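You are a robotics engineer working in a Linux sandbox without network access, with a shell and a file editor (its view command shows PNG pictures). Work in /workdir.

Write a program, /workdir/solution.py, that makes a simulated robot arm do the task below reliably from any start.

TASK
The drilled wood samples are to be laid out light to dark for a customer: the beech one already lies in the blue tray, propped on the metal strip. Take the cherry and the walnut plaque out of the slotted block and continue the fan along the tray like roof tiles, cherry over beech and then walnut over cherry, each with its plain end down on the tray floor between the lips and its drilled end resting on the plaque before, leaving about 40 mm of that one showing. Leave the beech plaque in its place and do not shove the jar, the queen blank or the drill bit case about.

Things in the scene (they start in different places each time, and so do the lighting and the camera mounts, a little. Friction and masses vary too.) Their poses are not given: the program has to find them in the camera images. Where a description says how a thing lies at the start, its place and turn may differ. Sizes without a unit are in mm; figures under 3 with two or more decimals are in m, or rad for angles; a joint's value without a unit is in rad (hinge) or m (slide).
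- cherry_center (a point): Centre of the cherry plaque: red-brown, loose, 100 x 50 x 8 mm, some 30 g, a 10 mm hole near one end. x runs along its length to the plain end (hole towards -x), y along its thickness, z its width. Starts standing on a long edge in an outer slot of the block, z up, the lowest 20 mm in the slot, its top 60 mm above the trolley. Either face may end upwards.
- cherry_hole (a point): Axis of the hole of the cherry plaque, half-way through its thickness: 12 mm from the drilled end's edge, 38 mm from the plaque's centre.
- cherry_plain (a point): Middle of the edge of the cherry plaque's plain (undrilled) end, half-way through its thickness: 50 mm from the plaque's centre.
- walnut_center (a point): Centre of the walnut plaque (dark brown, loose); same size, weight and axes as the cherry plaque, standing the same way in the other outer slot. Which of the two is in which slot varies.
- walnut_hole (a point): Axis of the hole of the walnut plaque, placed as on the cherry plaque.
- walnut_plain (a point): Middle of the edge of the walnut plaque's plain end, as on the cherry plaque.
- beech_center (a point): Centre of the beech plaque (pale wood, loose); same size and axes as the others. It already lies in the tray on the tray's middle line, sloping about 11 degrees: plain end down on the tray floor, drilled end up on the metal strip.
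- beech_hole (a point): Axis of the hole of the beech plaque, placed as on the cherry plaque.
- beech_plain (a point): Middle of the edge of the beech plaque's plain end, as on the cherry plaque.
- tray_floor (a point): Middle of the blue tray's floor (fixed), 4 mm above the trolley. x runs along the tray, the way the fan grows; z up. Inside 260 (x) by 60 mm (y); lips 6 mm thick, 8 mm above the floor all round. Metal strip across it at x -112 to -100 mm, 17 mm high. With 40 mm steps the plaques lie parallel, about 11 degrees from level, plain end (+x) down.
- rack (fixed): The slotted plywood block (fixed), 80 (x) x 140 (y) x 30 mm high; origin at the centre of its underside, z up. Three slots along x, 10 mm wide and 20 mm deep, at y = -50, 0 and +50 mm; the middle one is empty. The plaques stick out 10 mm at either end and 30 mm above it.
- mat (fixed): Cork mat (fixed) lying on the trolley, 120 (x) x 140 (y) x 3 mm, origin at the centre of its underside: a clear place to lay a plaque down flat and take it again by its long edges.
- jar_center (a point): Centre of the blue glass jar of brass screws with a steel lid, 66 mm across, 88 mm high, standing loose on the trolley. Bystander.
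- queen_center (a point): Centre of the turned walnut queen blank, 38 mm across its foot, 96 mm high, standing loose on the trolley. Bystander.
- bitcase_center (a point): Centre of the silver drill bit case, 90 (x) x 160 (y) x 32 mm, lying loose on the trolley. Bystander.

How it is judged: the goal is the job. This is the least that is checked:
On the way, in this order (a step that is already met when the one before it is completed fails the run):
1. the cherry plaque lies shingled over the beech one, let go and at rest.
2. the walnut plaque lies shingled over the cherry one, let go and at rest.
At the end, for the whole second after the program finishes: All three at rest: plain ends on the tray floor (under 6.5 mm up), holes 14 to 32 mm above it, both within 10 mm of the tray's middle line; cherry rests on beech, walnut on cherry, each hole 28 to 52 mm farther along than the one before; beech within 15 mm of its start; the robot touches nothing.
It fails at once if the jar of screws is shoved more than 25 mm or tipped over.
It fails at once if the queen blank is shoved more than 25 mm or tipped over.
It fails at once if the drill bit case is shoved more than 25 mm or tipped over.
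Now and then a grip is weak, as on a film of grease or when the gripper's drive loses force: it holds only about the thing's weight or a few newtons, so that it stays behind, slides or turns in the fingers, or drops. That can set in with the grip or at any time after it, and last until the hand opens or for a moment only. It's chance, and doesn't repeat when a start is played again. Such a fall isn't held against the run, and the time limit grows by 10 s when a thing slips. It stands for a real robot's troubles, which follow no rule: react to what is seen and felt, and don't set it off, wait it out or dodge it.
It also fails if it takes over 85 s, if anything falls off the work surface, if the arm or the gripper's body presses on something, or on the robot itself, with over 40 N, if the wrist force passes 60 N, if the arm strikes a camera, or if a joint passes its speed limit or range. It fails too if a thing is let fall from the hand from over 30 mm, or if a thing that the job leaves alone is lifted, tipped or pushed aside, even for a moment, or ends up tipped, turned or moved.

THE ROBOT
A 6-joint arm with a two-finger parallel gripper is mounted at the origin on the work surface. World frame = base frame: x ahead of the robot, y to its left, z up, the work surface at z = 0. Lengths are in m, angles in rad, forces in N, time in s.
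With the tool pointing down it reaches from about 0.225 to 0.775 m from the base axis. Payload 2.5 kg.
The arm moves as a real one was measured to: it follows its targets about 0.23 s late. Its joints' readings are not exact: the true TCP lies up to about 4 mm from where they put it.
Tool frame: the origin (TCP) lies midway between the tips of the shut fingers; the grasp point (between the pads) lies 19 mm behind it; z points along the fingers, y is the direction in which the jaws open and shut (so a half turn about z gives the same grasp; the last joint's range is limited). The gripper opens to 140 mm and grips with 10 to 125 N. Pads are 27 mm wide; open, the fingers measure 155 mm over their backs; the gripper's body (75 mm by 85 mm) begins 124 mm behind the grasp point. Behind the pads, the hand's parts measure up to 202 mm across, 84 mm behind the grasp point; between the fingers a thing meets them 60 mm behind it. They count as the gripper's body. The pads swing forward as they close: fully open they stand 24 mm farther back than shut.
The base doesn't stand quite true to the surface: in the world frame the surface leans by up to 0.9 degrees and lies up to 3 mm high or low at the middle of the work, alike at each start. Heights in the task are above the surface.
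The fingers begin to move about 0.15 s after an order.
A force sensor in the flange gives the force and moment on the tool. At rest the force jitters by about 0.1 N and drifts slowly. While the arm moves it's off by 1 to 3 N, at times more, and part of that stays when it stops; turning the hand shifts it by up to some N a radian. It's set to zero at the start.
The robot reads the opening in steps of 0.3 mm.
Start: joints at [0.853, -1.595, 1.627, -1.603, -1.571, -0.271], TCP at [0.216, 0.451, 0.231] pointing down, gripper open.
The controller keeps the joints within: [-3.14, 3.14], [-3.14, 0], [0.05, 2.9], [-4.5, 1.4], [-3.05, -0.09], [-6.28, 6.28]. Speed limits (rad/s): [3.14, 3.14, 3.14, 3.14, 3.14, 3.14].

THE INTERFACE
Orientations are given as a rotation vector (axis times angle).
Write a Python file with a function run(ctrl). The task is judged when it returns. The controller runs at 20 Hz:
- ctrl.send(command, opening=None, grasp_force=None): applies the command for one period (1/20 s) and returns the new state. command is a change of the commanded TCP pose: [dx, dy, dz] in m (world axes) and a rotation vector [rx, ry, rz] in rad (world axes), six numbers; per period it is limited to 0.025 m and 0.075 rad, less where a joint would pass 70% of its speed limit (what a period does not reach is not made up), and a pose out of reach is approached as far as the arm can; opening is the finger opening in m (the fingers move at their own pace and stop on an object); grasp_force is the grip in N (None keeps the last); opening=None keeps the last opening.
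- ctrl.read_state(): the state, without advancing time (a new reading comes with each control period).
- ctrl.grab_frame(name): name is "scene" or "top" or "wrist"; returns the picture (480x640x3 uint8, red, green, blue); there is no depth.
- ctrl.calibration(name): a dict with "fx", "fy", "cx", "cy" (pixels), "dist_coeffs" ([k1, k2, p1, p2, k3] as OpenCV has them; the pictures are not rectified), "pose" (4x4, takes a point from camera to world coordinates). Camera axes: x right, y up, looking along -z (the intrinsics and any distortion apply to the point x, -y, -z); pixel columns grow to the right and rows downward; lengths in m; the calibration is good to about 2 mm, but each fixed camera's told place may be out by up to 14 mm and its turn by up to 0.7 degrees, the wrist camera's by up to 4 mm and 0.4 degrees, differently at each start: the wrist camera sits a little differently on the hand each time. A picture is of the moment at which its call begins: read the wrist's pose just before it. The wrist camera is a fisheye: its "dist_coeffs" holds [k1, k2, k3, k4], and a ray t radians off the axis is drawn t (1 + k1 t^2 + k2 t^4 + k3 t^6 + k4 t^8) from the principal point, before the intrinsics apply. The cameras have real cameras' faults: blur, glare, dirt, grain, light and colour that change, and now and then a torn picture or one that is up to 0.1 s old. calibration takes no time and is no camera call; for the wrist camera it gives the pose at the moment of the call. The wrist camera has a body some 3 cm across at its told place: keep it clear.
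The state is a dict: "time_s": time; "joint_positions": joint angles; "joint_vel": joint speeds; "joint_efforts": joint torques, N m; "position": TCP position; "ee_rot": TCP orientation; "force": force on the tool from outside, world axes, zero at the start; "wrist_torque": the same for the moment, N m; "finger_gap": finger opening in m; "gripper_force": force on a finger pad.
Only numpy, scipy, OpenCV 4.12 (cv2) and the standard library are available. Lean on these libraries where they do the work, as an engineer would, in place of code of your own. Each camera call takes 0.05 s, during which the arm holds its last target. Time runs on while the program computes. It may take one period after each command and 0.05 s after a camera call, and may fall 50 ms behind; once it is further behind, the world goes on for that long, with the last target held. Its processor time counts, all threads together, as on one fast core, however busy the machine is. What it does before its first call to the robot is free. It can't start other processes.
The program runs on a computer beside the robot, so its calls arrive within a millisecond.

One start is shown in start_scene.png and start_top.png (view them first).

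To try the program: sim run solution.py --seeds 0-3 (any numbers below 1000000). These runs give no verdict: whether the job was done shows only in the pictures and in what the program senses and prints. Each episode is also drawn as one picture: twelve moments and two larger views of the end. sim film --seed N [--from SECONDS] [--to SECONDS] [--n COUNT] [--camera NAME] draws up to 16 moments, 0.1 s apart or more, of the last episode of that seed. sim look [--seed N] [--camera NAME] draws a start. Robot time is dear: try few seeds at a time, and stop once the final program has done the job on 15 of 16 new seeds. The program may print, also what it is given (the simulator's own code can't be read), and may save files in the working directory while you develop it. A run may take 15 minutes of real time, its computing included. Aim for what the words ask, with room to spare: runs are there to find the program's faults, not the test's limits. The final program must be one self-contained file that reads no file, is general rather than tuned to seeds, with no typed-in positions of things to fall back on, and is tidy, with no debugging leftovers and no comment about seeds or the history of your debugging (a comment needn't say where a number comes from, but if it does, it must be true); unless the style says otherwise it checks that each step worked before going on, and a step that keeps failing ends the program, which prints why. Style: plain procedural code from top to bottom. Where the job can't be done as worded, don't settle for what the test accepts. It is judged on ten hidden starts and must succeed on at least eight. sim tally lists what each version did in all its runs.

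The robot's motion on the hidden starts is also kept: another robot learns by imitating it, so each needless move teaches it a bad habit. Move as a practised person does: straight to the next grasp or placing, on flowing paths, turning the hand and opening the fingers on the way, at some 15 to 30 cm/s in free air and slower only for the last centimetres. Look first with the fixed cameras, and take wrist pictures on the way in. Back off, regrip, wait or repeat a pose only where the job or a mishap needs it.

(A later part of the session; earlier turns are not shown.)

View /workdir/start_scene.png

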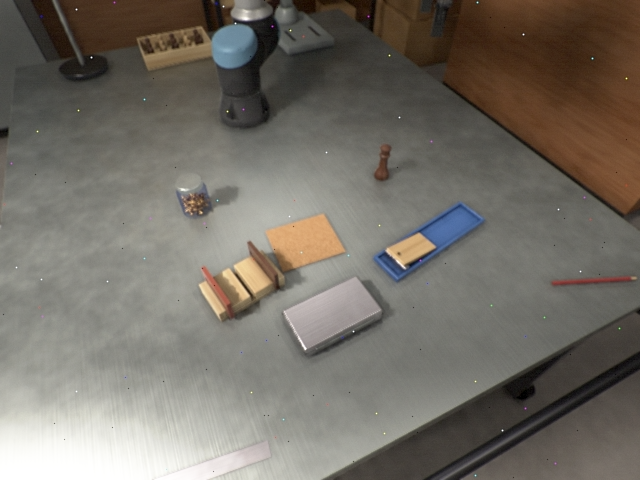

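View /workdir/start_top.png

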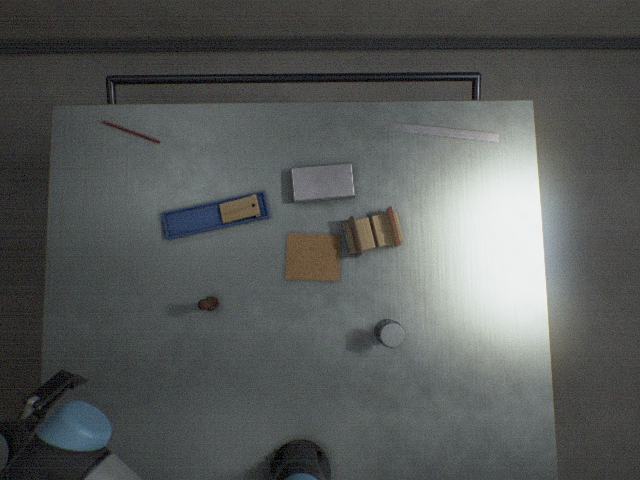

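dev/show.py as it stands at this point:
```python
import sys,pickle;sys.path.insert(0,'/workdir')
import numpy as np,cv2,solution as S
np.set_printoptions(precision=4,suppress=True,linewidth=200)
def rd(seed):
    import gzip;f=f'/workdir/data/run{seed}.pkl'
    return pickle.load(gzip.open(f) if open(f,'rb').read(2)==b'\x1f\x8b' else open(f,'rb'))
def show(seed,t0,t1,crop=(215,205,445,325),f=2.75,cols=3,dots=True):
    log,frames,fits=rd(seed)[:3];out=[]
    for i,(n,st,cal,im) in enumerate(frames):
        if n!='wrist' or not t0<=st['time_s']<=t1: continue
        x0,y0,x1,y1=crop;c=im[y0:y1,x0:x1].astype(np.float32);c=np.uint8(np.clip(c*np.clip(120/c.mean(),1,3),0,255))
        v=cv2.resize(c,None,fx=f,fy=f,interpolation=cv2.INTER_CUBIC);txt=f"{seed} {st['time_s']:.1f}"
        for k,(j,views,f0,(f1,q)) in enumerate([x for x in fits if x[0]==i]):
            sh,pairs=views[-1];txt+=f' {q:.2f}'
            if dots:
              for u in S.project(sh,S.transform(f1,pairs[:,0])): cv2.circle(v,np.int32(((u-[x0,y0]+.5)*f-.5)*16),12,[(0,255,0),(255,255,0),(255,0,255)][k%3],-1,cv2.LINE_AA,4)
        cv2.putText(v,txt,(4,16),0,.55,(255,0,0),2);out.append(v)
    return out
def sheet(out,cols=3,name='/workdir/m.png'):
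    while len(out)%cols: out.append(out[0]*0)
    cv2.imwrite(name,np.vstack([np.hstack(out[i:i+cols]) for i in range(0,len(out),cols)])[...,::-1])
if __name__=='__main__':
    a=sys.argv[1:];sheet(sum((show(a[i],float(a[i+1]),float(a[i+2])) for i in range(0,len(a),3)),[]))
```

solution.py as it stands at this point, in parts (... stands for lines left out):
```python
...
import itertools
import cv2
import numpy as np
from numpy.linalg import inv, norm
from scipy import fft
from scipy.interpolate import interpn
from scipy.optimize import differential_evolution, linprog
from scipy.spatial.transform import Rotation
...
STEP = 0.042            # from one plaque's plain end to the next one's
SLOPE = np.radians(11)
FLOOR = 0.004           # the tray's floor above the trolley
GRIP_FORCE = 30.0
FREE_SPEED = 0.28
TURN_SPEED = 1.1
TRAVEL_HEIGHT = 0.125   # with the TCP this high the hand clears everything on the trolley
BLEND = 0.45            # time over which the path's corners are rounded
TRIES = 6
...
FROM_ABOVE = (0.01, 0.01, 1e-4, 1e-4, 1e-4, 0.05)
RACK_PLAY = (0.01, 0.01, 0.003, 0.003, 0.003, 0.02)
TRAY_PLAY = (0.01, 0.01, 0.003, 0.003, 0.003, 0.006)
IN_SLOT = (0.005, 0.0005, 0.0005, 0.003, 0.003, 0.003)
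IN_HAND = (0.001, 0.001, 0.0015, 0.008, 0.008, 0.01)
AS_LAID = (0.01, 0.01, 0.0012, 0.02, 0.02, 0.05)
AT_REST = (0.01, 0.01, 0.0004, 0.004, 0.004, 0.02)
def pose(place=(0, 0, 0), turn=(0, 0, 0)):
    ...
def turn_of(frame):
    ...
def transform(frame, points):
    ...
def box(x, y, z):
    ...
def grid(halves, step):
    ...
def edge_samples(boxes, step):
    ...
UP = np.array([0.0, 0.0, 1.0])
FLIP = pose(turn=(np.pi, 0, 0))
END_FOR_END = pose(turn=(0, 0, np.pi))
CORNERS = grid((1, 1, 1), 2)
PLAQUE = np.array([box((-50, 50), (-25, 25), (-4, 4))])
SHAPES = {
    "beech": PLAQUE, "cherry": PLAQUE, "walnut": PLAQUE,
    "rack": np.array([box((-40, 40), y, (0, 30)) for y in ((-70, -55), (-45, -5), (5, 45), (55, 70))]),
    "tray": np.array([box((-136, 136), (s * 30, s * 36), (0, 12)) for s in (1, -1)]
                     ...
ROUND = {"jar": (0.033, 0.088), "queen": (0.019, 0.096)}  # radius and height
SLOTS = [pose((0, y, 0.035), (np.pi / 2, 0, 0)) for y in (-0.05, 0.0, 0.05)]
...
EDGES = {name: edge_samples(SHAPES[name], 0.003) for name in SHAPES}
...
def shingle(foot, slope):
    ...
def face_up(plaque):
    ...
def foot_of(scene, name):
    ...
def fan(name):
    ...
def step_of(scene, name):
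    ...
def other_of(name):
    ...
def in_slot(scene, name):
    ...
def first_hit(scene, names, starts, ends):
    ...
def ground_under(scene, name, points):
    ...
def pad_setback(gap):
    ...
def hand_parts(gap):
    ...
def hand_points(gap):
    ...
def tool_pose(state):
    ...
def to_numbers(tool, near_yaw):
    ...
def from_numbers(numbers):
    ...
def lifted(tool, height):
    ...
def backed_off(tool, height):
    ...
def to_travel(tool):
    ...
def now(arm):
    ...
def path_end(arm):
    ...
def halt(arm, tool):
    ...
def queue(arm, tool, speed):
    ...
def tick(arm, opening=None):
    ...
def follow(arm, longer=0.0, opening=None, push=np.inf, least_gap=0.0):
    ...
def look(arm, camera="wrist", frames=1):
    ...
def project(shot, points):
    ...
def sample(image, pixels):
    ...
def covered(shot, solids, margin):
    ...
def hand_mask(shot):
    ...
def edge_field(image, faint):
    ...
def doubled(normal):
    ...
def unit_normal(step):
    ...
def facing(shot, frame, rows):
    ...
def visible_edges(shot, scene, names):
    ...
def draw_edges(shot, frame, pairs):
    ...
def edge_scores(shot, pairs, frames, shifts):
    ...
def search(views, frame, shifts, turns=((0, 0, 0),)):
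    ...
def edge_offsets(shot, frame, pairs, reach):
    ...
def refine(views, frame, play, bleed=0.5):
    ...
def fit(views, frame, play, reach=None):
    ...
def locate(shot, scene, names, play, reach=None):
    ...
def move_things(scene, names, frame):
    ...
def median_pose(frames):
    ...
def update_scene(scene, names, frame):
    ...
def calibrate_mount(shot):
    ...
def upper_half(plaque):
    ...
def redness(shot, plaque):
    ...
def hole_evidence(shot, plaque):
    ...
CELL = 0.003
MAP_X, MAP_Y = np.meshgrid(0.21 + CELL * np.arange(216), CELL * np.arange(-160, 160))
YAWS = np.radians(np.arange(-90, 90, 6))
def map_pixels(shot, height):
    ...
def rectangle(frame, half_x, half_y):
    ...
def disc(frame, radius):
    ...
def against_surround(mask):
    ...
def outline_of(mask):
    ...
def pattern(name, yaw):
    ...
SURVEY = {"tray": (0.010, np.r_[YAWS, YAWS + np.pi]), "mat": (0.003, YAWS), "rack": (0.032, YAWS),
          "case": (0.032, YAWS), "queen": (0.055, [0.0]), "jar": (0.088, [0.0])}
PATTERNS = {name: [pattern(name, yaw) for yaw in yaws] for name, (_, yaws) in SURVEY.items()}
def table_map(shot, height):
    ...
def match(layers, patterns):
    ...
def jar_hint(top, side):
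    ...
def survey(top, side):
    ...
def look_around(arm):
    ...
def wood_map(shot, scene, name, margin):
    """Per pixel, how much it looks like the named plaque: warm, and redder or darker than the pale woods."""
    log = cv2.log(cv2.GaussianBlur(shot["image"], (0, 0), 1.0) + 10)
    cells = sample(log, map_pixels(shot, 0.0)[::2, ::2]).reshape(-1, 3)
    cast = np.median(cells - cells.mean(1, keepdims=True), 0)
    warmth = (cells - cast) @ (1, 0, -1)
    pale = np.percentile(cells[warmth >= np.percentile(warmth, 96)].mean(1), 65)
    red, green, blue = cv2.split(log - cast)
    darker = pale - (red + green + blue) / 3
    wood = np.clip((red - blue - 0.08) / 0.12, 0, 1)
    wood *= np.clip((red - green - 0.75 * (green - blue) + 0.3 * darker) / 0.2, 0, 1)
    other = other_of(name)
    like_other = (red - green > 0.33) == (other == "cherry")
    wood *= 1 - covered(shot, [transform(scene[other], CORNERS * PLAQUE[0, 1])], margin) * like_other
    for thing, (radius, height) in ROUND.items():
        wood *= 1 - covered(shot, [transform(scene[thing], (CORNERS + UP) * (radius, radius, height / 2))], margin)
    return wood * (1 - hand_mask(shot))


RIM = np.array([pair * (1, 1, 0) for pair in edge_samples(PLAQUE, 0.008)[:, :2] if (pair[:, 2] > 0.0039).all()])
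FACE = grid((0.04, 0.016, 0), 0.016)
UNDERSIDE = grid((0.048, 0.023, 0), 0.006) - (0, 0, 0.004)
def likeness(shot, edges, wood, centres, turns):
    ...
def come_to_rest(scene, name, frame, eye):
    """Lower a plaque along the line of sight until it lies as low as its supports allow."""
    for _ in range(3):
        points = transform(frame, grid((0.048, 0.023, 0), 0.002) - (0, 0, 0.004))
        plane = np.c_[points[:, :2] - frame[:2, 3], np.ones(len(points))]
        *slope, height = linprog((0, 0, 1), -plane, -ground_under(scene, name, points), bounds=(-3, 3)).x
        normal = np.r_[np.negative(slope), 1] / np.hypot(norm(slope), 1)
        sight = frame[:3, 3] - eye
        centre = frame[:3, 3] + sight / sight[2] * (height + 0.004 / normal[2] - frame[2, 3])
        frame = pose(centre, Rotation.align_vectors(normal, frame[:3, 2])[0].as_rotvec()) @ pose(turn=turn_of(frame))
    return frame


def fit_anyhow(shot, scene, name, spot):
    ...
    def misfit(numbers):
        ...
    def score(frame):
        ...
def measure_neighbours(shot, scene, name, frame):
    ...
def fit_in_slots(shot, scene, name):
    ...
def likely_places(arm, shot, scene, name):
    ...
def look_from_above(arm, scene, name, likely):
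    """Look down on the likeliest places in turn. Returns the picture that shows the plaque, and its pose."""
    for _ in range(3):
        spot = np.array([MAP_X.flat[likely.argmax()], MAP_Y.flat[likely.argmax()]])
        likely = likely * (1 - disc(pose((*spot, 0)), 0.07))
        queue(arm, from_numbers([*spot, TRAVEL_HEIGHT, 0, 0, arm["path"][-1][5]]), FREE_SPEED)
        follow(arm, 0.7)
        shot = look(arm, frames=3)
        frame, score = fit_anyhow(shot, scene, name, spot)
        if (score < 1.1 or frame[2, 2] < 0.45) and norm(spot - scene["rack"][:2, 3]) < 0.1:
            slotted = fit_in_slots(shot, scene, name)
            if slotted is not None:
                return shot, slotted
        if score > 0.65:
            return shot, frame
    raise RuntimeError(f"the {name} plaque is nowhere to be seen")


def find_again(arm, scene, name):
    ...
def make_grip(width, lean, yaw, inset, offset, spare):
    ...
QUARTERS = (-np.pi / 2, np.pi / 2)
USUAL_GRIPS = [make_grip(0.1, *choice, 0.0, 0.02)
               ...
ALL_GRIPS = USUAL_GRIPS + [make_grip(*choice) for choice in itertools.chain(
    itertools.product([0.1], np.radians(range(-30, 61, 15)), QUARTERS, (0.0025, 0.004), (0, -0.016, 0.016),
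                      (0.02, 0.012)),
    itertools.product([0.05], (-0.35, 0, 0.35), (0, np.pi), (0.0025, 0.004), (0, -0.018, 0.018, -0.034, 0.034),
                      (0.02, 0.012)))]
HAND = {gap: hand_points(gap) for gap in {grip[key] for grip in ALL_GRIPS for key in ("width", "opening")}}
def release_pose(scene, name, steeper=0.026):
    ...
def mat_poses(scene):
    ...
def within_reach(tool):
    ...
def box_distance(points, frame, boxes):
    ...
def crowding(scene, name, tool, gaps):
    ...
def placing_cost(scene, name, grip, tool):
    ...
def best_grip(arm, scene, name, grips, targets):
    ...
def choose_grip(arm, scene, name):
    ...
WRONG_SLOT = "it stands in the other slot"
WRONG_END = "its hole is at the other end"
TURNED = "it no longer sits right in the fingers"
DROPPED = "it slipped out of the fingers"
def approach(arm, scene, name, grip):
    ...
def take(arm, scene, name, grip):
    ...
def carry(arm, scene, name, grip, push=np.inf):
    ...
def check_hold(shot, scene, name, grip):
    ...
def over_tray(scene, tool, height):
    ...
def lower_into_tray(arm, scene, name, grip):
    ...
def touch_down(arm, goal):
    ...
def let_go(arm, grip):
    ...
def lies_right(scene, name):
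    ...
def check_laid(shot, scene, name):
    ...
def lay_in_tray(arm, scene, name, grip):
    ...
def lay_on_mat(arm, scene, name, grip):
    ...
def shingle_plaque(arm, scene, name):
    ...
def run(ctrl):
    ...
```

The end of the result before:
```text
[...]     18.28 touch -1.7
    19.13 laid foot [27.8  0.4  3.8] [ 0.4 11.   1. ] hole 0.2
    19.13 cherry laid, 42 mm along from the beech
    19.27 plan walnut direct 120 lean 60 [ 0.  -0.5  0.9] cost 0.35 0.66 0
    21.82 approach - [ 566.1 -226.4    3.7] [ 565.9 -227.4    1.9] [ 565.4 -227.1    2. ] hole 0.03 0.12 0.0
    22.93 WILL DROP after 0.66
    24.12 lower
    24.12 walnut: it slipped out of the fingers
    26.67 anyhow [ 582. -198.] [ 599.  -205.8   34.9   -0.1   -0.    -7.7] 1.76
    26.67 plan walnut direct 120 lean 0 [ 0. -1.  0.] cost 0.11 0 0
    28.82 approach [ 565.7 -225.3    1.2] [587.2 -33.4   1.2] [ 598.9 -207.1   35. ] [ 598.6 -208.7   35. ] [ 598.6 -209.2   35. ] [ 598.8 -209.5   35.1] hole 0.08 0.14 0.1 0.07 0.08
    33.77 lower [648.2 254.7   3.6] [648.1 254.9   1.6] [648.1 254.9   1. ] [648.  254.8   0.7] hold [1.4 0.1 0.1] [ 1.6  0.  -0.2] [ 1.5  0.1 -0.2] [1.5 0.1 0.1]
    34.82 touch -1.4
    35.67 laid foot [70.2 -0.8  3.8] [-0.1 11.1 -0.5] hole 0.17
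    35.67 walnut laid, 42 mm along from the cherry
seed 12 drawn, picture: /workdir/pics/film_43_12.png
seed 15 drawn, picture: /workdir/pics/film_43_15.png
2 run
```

```bash
cd /workdir && cat > dev/likely.py <<'E'
import sys,cv2;sys.path.insert(0,'/workdir/dev')
from show import *
seed=int(sys.argv[1]);log,frames,fits,calls=rd(seed)
an=[c for c in calls if c[0]=='anyhow'];idx=[i for i,f in enumerate(frames) if f[0]=='scene' and f[1]['time_s']>1]
out=[]
for k in map(int,sys.argv[2:]):
    i=idx[k];scene,name=an[k][2],an[k][3]
    for j,m in ((i-1,1),(i,6),(i+1,6)):
        n,st,cal,im=frames[j];sh=dict(cal,image=np.float32(im),tool=S.tool_pose(st),gap=st['finger_gap'])
        w=S.wood_map(sh,scene,name,m);px=S.map_pixels(sh,.01)
        out+= [cv2.resize(S.sample(im,px),None,fx=1.45,fy=1.45),cv2.resize(np.uint8(np.dstack([S.sample(w,px)*255]*3)),None,fx=1.45,fy=1.45)]
sheet(out,6)
E
python3 dev/likely.py 12 2 3 1
```

View /workdir/m.png

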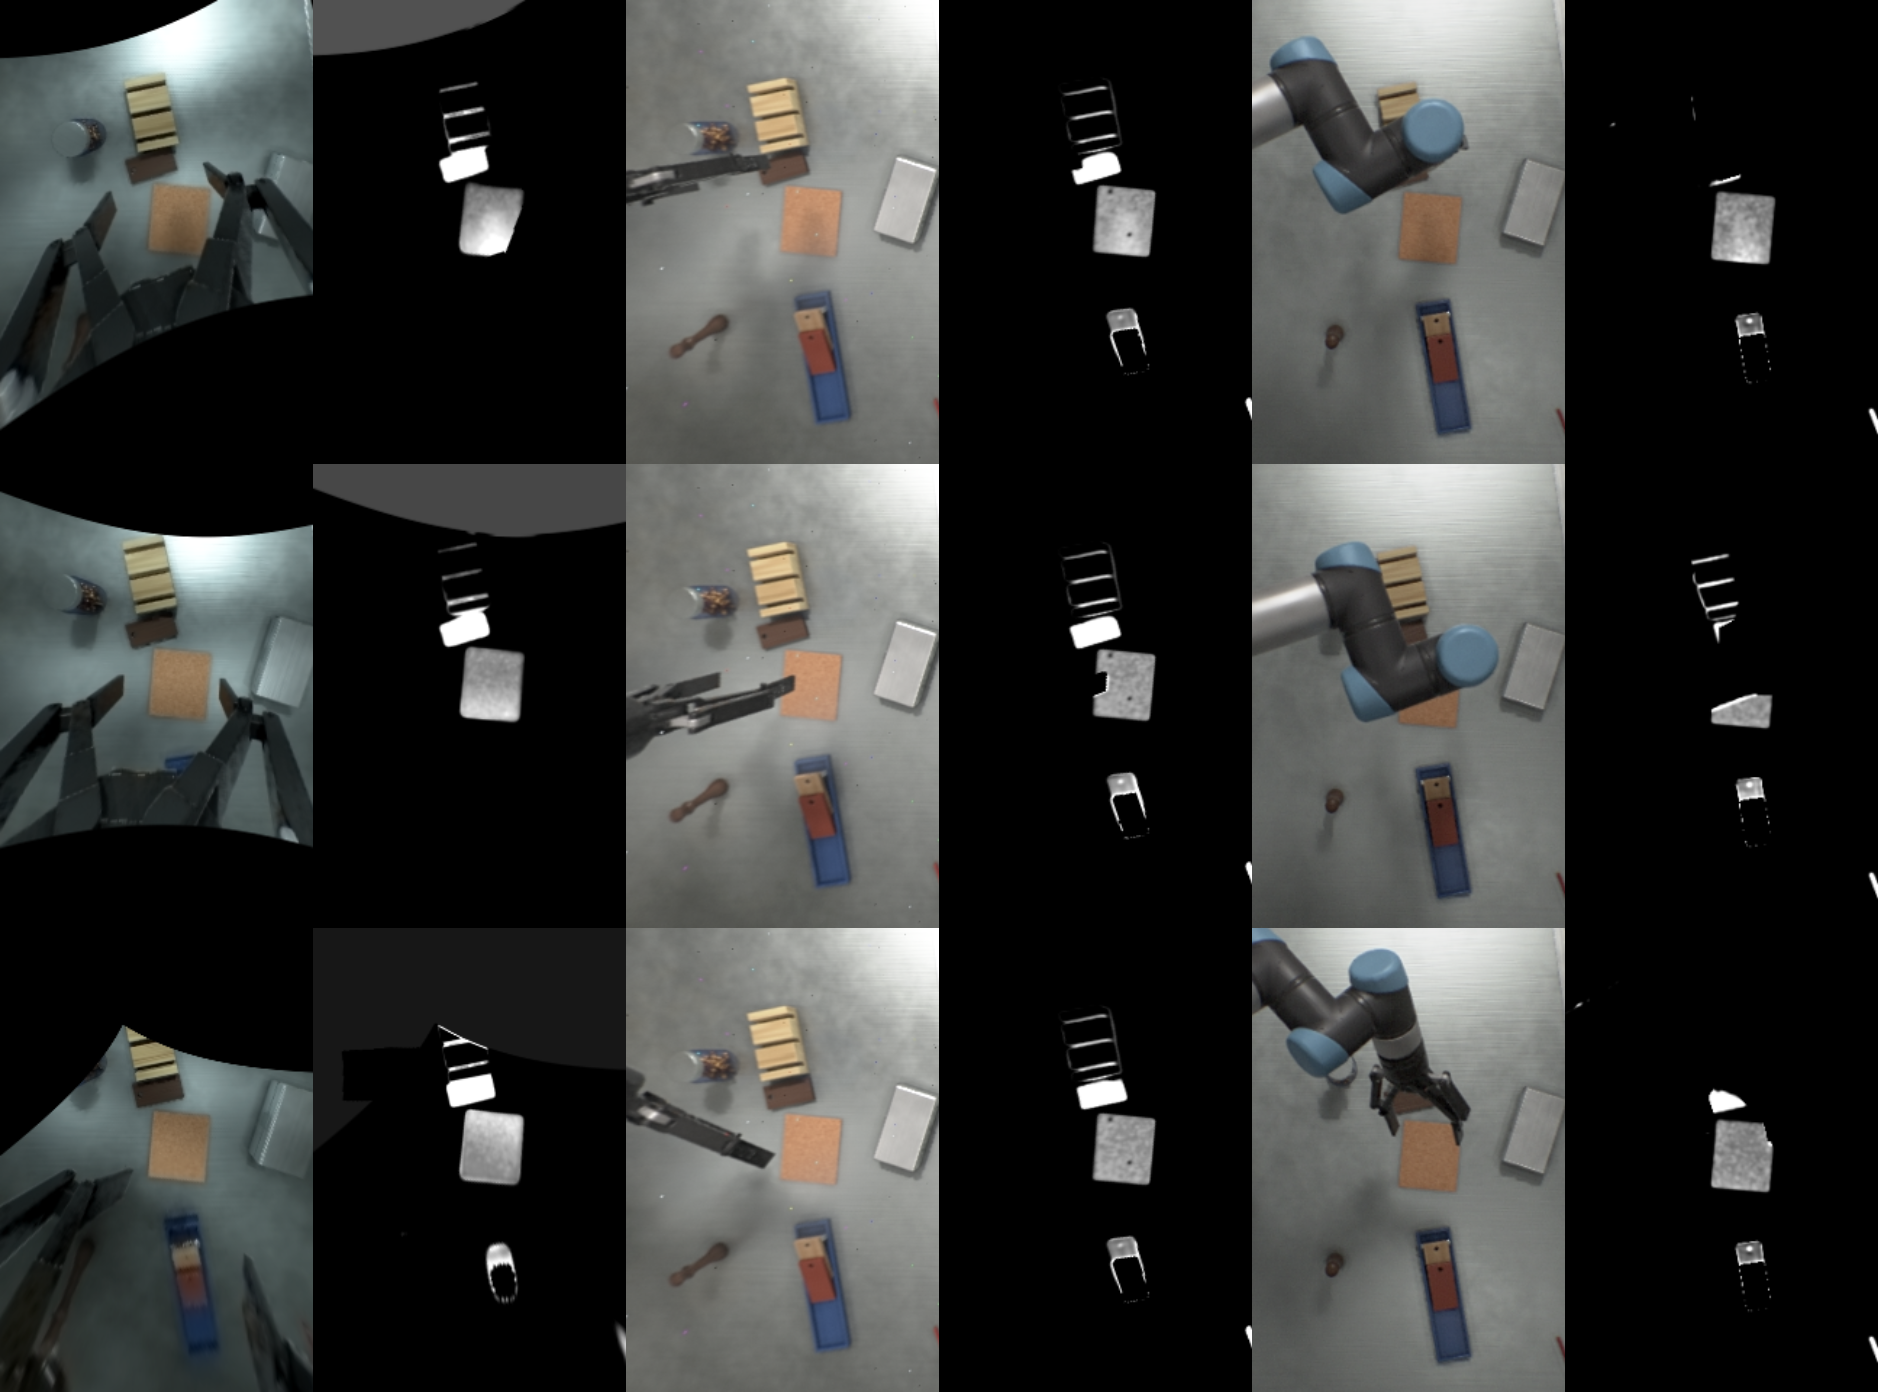

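```bash
cd /workdir && cat > dev/colours.py <<'E'
import sys,cv2;sys.path.insert(0,'/workdir/dev')
from show import *
np.set_printoptions(precision=2,suppress=True,linewidth=220,floatmode='fixed',sign=' ')
def feats(sh,pts):
    log=cv2.log(cv2.GaussianBlur(sh['image'],(0,0),1.)+10);cells=S.sample(log,S.map_pixels(sh,0.)[::2,::2]).reshape(-1,3);cast=np.median(cells-cells.mean(1,keepdims=True),0)
    out={}
    for k,p in pts.items():
        c=S.sample(log-cast,S.project(sh,p[None]))[0];r,g,b=np.median(c,0);out[k]=np.array([r-g,g-b,(r+g+b)/3])
    return out
R=[]
for seed in range(19):
    fr=rd(seed)[1];mk=lambda i:dict(fr[i][2],image=np.float32(fr[i][3]),tool=S.tool_pose(fr[i][1]),gap=fr[i][1]['finger_gap'])
    top,side=mk(0),mk(3);sc=S.survey(top,side)
    pts={'mat':S.transform(sc['mat'],S.grid((.04,.05,0),.01)),'rack':S.transform(sc['rack'],S.grid((.02,.004,0),.004)+(0,.025,.03)),'beech':S.transform(sc['beech'],S.grid((.02,.01,0),.005))}
    f=feats(top,pts);print(seed,'top  ',*[f"{k} {v-f['mat']*(k!='mat')}" for k,v in f.items()])
    d=rd(seed)
    for c in (d[3] if len(d)>3 else []):
        if c[0]=='anyhow':
            sh=dict(c[1],image=np.float32(c[1]['image']));r=c[5][0] if isinstance(c[5],tuple) else c[5];sc=c[2]
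            p=dict(pts,mat=S.transform(sc['mat'],S.grid((.04,.05,0),.01)),beech=S.transform(sc['beech'],S.grid((.006,.01,0),.003)-(.025,0,0)));p.pop('rack');p[c[3]]=S.transform(r,S.FACE)
            f=feats(sh,p);print(seed,'wrist',*[f"{k} {v-f['mat']*(k!='mat')}" for k,v in f.items()])
E
python3 dev/colours.py
```

```text
0 top   mat [ 0.20  0.21  4.51] rack [-0.07  0.03 -0.16] beech [-0.04 -0.05  0.31]
1 top   mat [ 0.26  0.29  4.82] rack [-0.13 -0.03  0.01] beech [-0.07 -0.02  0.05]
2 top   mat [ 0.24  0.28  4.50] rack [-0.10 -0.04 -0.14] beech [-0.09 -0.05  0.45]
3 top   mat [ 0.22  0.28  4.50] rack [-0.12 -0.03 -0.17] beech [-0.07 -0.04  0.48]
4 top   mat [ 0.21  0.32  4.64] rack [-0.13 -0.03  0.40] beech [-0.06 -0.02  0.06]
5 top   mat [ 0.20  0.33  4.87] rack [-0.07 -0.08 -0.31] beech [-0.08 -0.07  0.20]
6 top   mat [ 0.19  0.33  4.47] rack [-0.08 -0.09  0.38] beech [-0.03 -0.05  0.17]
7 top   mat [ 0.23  0.24  4.61] rack [-0.05 -0.04  0.22] beech [-0.02  0.02  0.22]
8 top   mat [ 0.22  0.32  4.52] rack [-0.10 -0.05  0.18] beech [-0.01 -0.03  0.06]
9 top   mat [ 0.24  0.29  5.02] rack [-0.08 -0.03 -0.22] beech [-0.08 -0.07  0.25]
10 top   mat [ 0.23  0.35  4.48] rack [-0.06 -0.09  0.01] beech [-0.01 -0.03  0.19]
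11 top   mat [ 0.19  0.21  4.97] rack [-0.08 -0.00  0.24] beech [-0.01  0.01  0.21]
11 wrist mat [ 0.25  0.31  4.87] beech [-0.33 -0.30 -1.87] cherry [ 0.19 -0.21 -0.28]
11 wrist mat [ 0.22  0.25  4.94] beech [ 0.01  0.02  0.25] walnut [-0.05 -0.16 -0.30]
12 top   mat [ 0.30  0.25  4.62] rack [-0.13 -0.00  0.12] beech [-0.08 -0.02 -0.11]
12 wrist mat [ 0.08  0.02  3.97] beech [ 0.07  0.08  0.79] cherry [ 0.58  0.14  0.42]
12 wrist mat [ 0.34  0.28  4.74] beech [-0.08 -0.02 -0.11] walnut [-0.07 -0.14 -0.55]
12 wrist mat [ 0.34  0.27  4.79] beech [-0.08  0.01 -0.35] walnut [-0.02 -0.03 -0.10]
12 wrist mat [ 0.33  0.27  4.77] beech [-0.08 -0.01 -0.09] walnut [ 0.00  0.00 -0.02]
12 wrist mat [ 0.33  0.28  4.78] beech [-0.28 -0.22 -0.89] walnut [ 0.00 -0.00 -0.09]
12 wrist mat [ 0.33  0.28  4.71] beech [-0.35 -0.29 -1.22] walnut [-0.07 -0.15 -0.59]
13 top   mat [ 0.25  0.23  4.39] rack [-0.01 -0.06 -0.24] beech [-0.08 -0.08  0.34]
Traceback (most recent call last):
  File "/workdir/dev/colours.py", line 19, in <module>
    sh=dict(c[1],image=np.float32(c[1]['image']));r=c[5][0] if isinstance(c[5],tuple) else c[5];sc=c[2]
                                  ~~~~^^^^^^^^^
TypeError: list indices must be integers or slices, not str
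```

```bash
cd /workdir && python3 - <<'E'
s=open('solution.py').read()
def rep(a,b):
    global s
    assert s.count(a)==1,(s.count(a),a)
    s=s.replace(a,b)
rep('''    """Per pixel, how much it looks like the named plaque: warm, and redder or darker than the pale woods."""''',
'''    """Per pixel, how much it looks like the named plaque: warm, and deeper in tone than pale wood or cork."""''')
rep('''    darker = pale - (red + green + blue) / 3
    wood = np.clip((red - blue - 0.08) / 0.12, 0, 1)
    wood *= np.clip((red - green - 0.75 * (green - blue) + 0.3 * darker) / 0.2, 0, 1)
''','''    depth = red - green - 0.75 * (green - blue) + 0.3 * (pale - (red + green + blue) / 3)
    cork = depth[covered(shot, [transform(scene["mat"], CORNERS * SHAPES["mat"][0, 1])], 0) * (red - blue) > 0.25]
    if cork.size > 300:
        depth -= max(np.percentile(cork, 30) + 0.04, 0)
    wood = np.clip((red - blue - 0.08) / 0.12, 0, 1) * np.clip(depth / 0.15, 0, 1)
''')
rep('''    for _ in range(3):
        spot = np.array([MAP_X''','''    sightings = []
    for _ in range(3):
        spot = np.array([MAP_X''')
rep('''        if score > 0.65:
            return shot, frame
    raise RuntimeError(f"the {name} plaque is nowhere to be seen")
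''','''        sightings.append((score, shot, frame))
        if score > 1.05:
            break
    score, shot, frame = max(sightings, key=lambda sighting: sighting[0])
    if score < 0.65:
        raise RuntimeError(f"the {name} plaque is nowhere to be seen")
    return shot, frame
''')
open('solution.py','w').write(s)
E
python3 dev/likely.py 12 2 3 1 && cp m.png m2.png
cat > dev/anyhow2.py <<'E'
import sys,cv2;sys.path.insert(0,'/workdir/dev')
from show import *
np.set_printoptions(precision=1,suppress=True,linewidth=220)
out=[]
for seed in map(int,sys.argv[1:]):
    for c in rd(seed)[3]:
        if c[0]!='anyhow' or not isinstance(c[1],dict): continue
        sh=dict(c[1],image=np.float32(c[1]['image']));sc=dict(c[2]);f,q=S.fit_anyhow(sh,sc,c[3],c[4])
        print(seed,c[3],c[4]*1000,f[:3,3]*1000,np.degrees(S.Rotation.from_matrix(f[:3,:3]).as_euler('xyz')),round(q,2))
        x0,y0,x1,y1=230,170,420,310;k=2.4;v=cv2.resize(c[1]['image'][y0:y1,x0:x1],None,fx=k,fy=k,interpolation=cv2.INTER_CUBIC)
        for u in S.project(sh,S.transform(f,S.visible_edges(sh,{**sc,c[3]:f},[c[3]])[:,0])): cv2.circle(v,np.int32(((u-[x0,y0]+.5)*k-.5)*16),10,(0,255,0),-1,cv2.LINE_AA,4)
        cv2.putText(v,f'{seed} {q:.2f}',(4,16),0,.55,(255,0,0),2);out.append(v)
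sheet(out,4)
E
python3 dev/anyhow2.py 11 12 15
```

View /workdir/m2.png

```text
11 cherry [ 594. -225.] [ 621.4 -230.4   21.3] [ -0.   18.4 -10.8] 1.75
11 walnut [588. -12.] [561.5  -5.6   7.4] [ 0.  -0.  -3.3] 1.56
12 cherry [ 501. -219.] [ 496.1 -229.6   36.5] [-0.  -0.1 -1. ] 1.75
12 walnut [ 537. -132.] [ 534.2 -143.9    4.8] [  0.    0.  -17.2] 1.63
12 walnut [579. -15.] [612.   -1.    7.5] [  0.   -0.  -85.4] 0.36
12 walnut [585.  12.] [584.6  19.3   7.5] [-0. -0.  6.] 0.33
12 walnut [570. -42.] [ 509.3 -100.2    7.2] [-2.5 -1.  73.5] 0.46
12 walnut [ 531. -132.] [ 521.4 -136.     5.2] [  0.    0.  -16.9] 1.64
15 cherry [ 570. -201.] [ 579.9 -207.1   36.5] [-0.1  0.  -3.5] 1.71
15 walnut [ 582. -198.] [ 599.  -205.8   34.9] [-0.1 -0.  -7.6] 1.7
```

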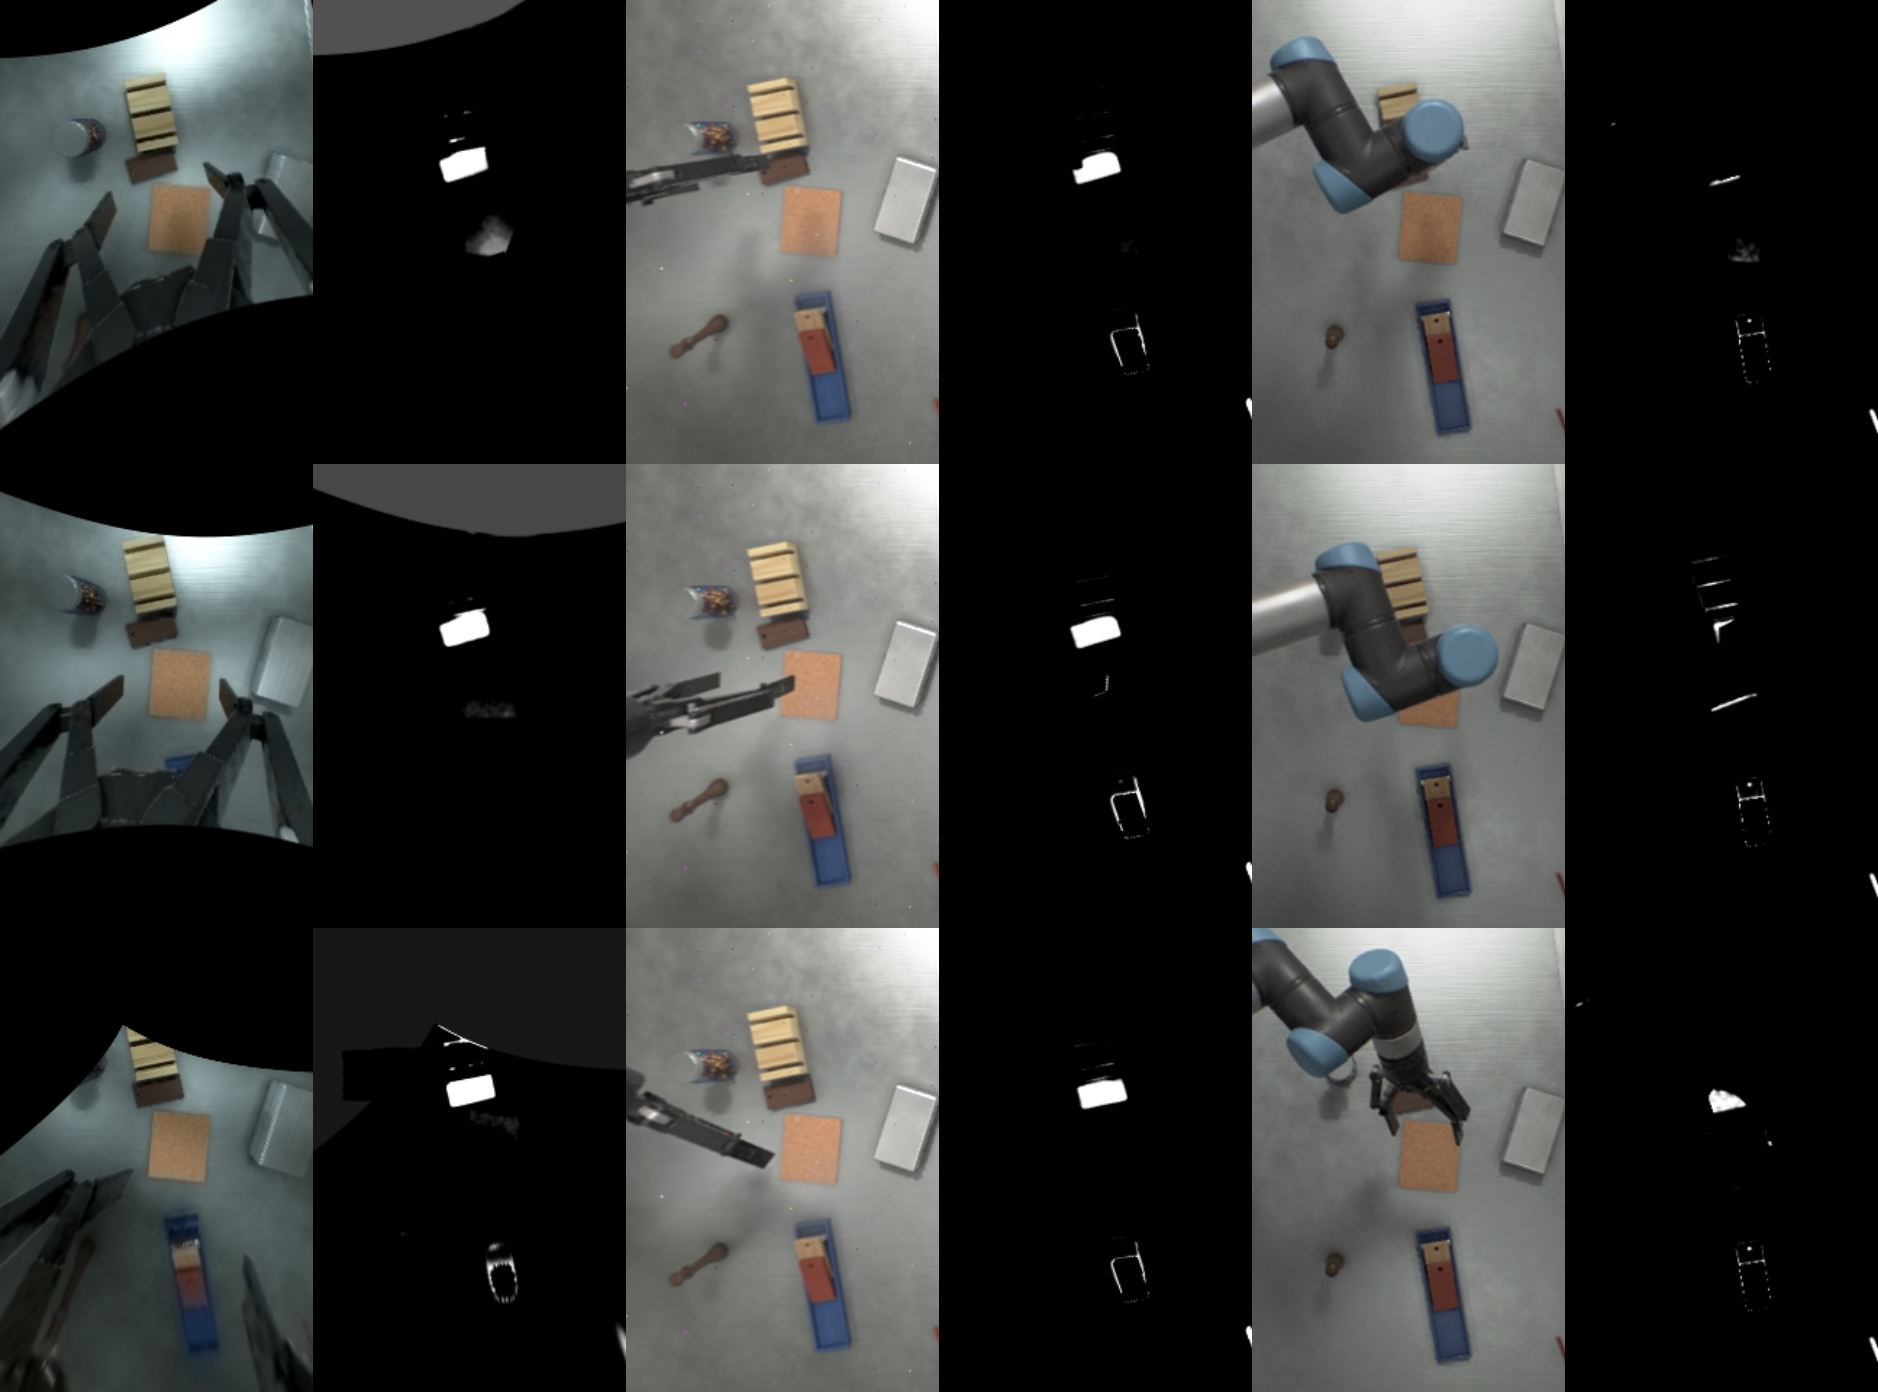

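```bash
cd /workdir && python3 - <<'E'
import sys;sys.path.insert(0,'dev')
from show import *
o=[]
for a,b in ((4.2,4.7),(8.9,9.5),(12.2,12.4),(16.9,17.3),(19,19.2),(21.5,21.9),(28.6,28.9),(35.5,35.7)):
    o+=show(15,a,b,dots=False)[-1:]
o+=show(18,4.3,4.6,dots=False)[-1:]+show(18,10.9,11.1,dots=False)[-1:]+show(12,31.5,32,dots=False)[-1:]+show(16,13.3,13.8,dots=False)[-1:]
sheet(o)
E
```

View /workdir/m.png

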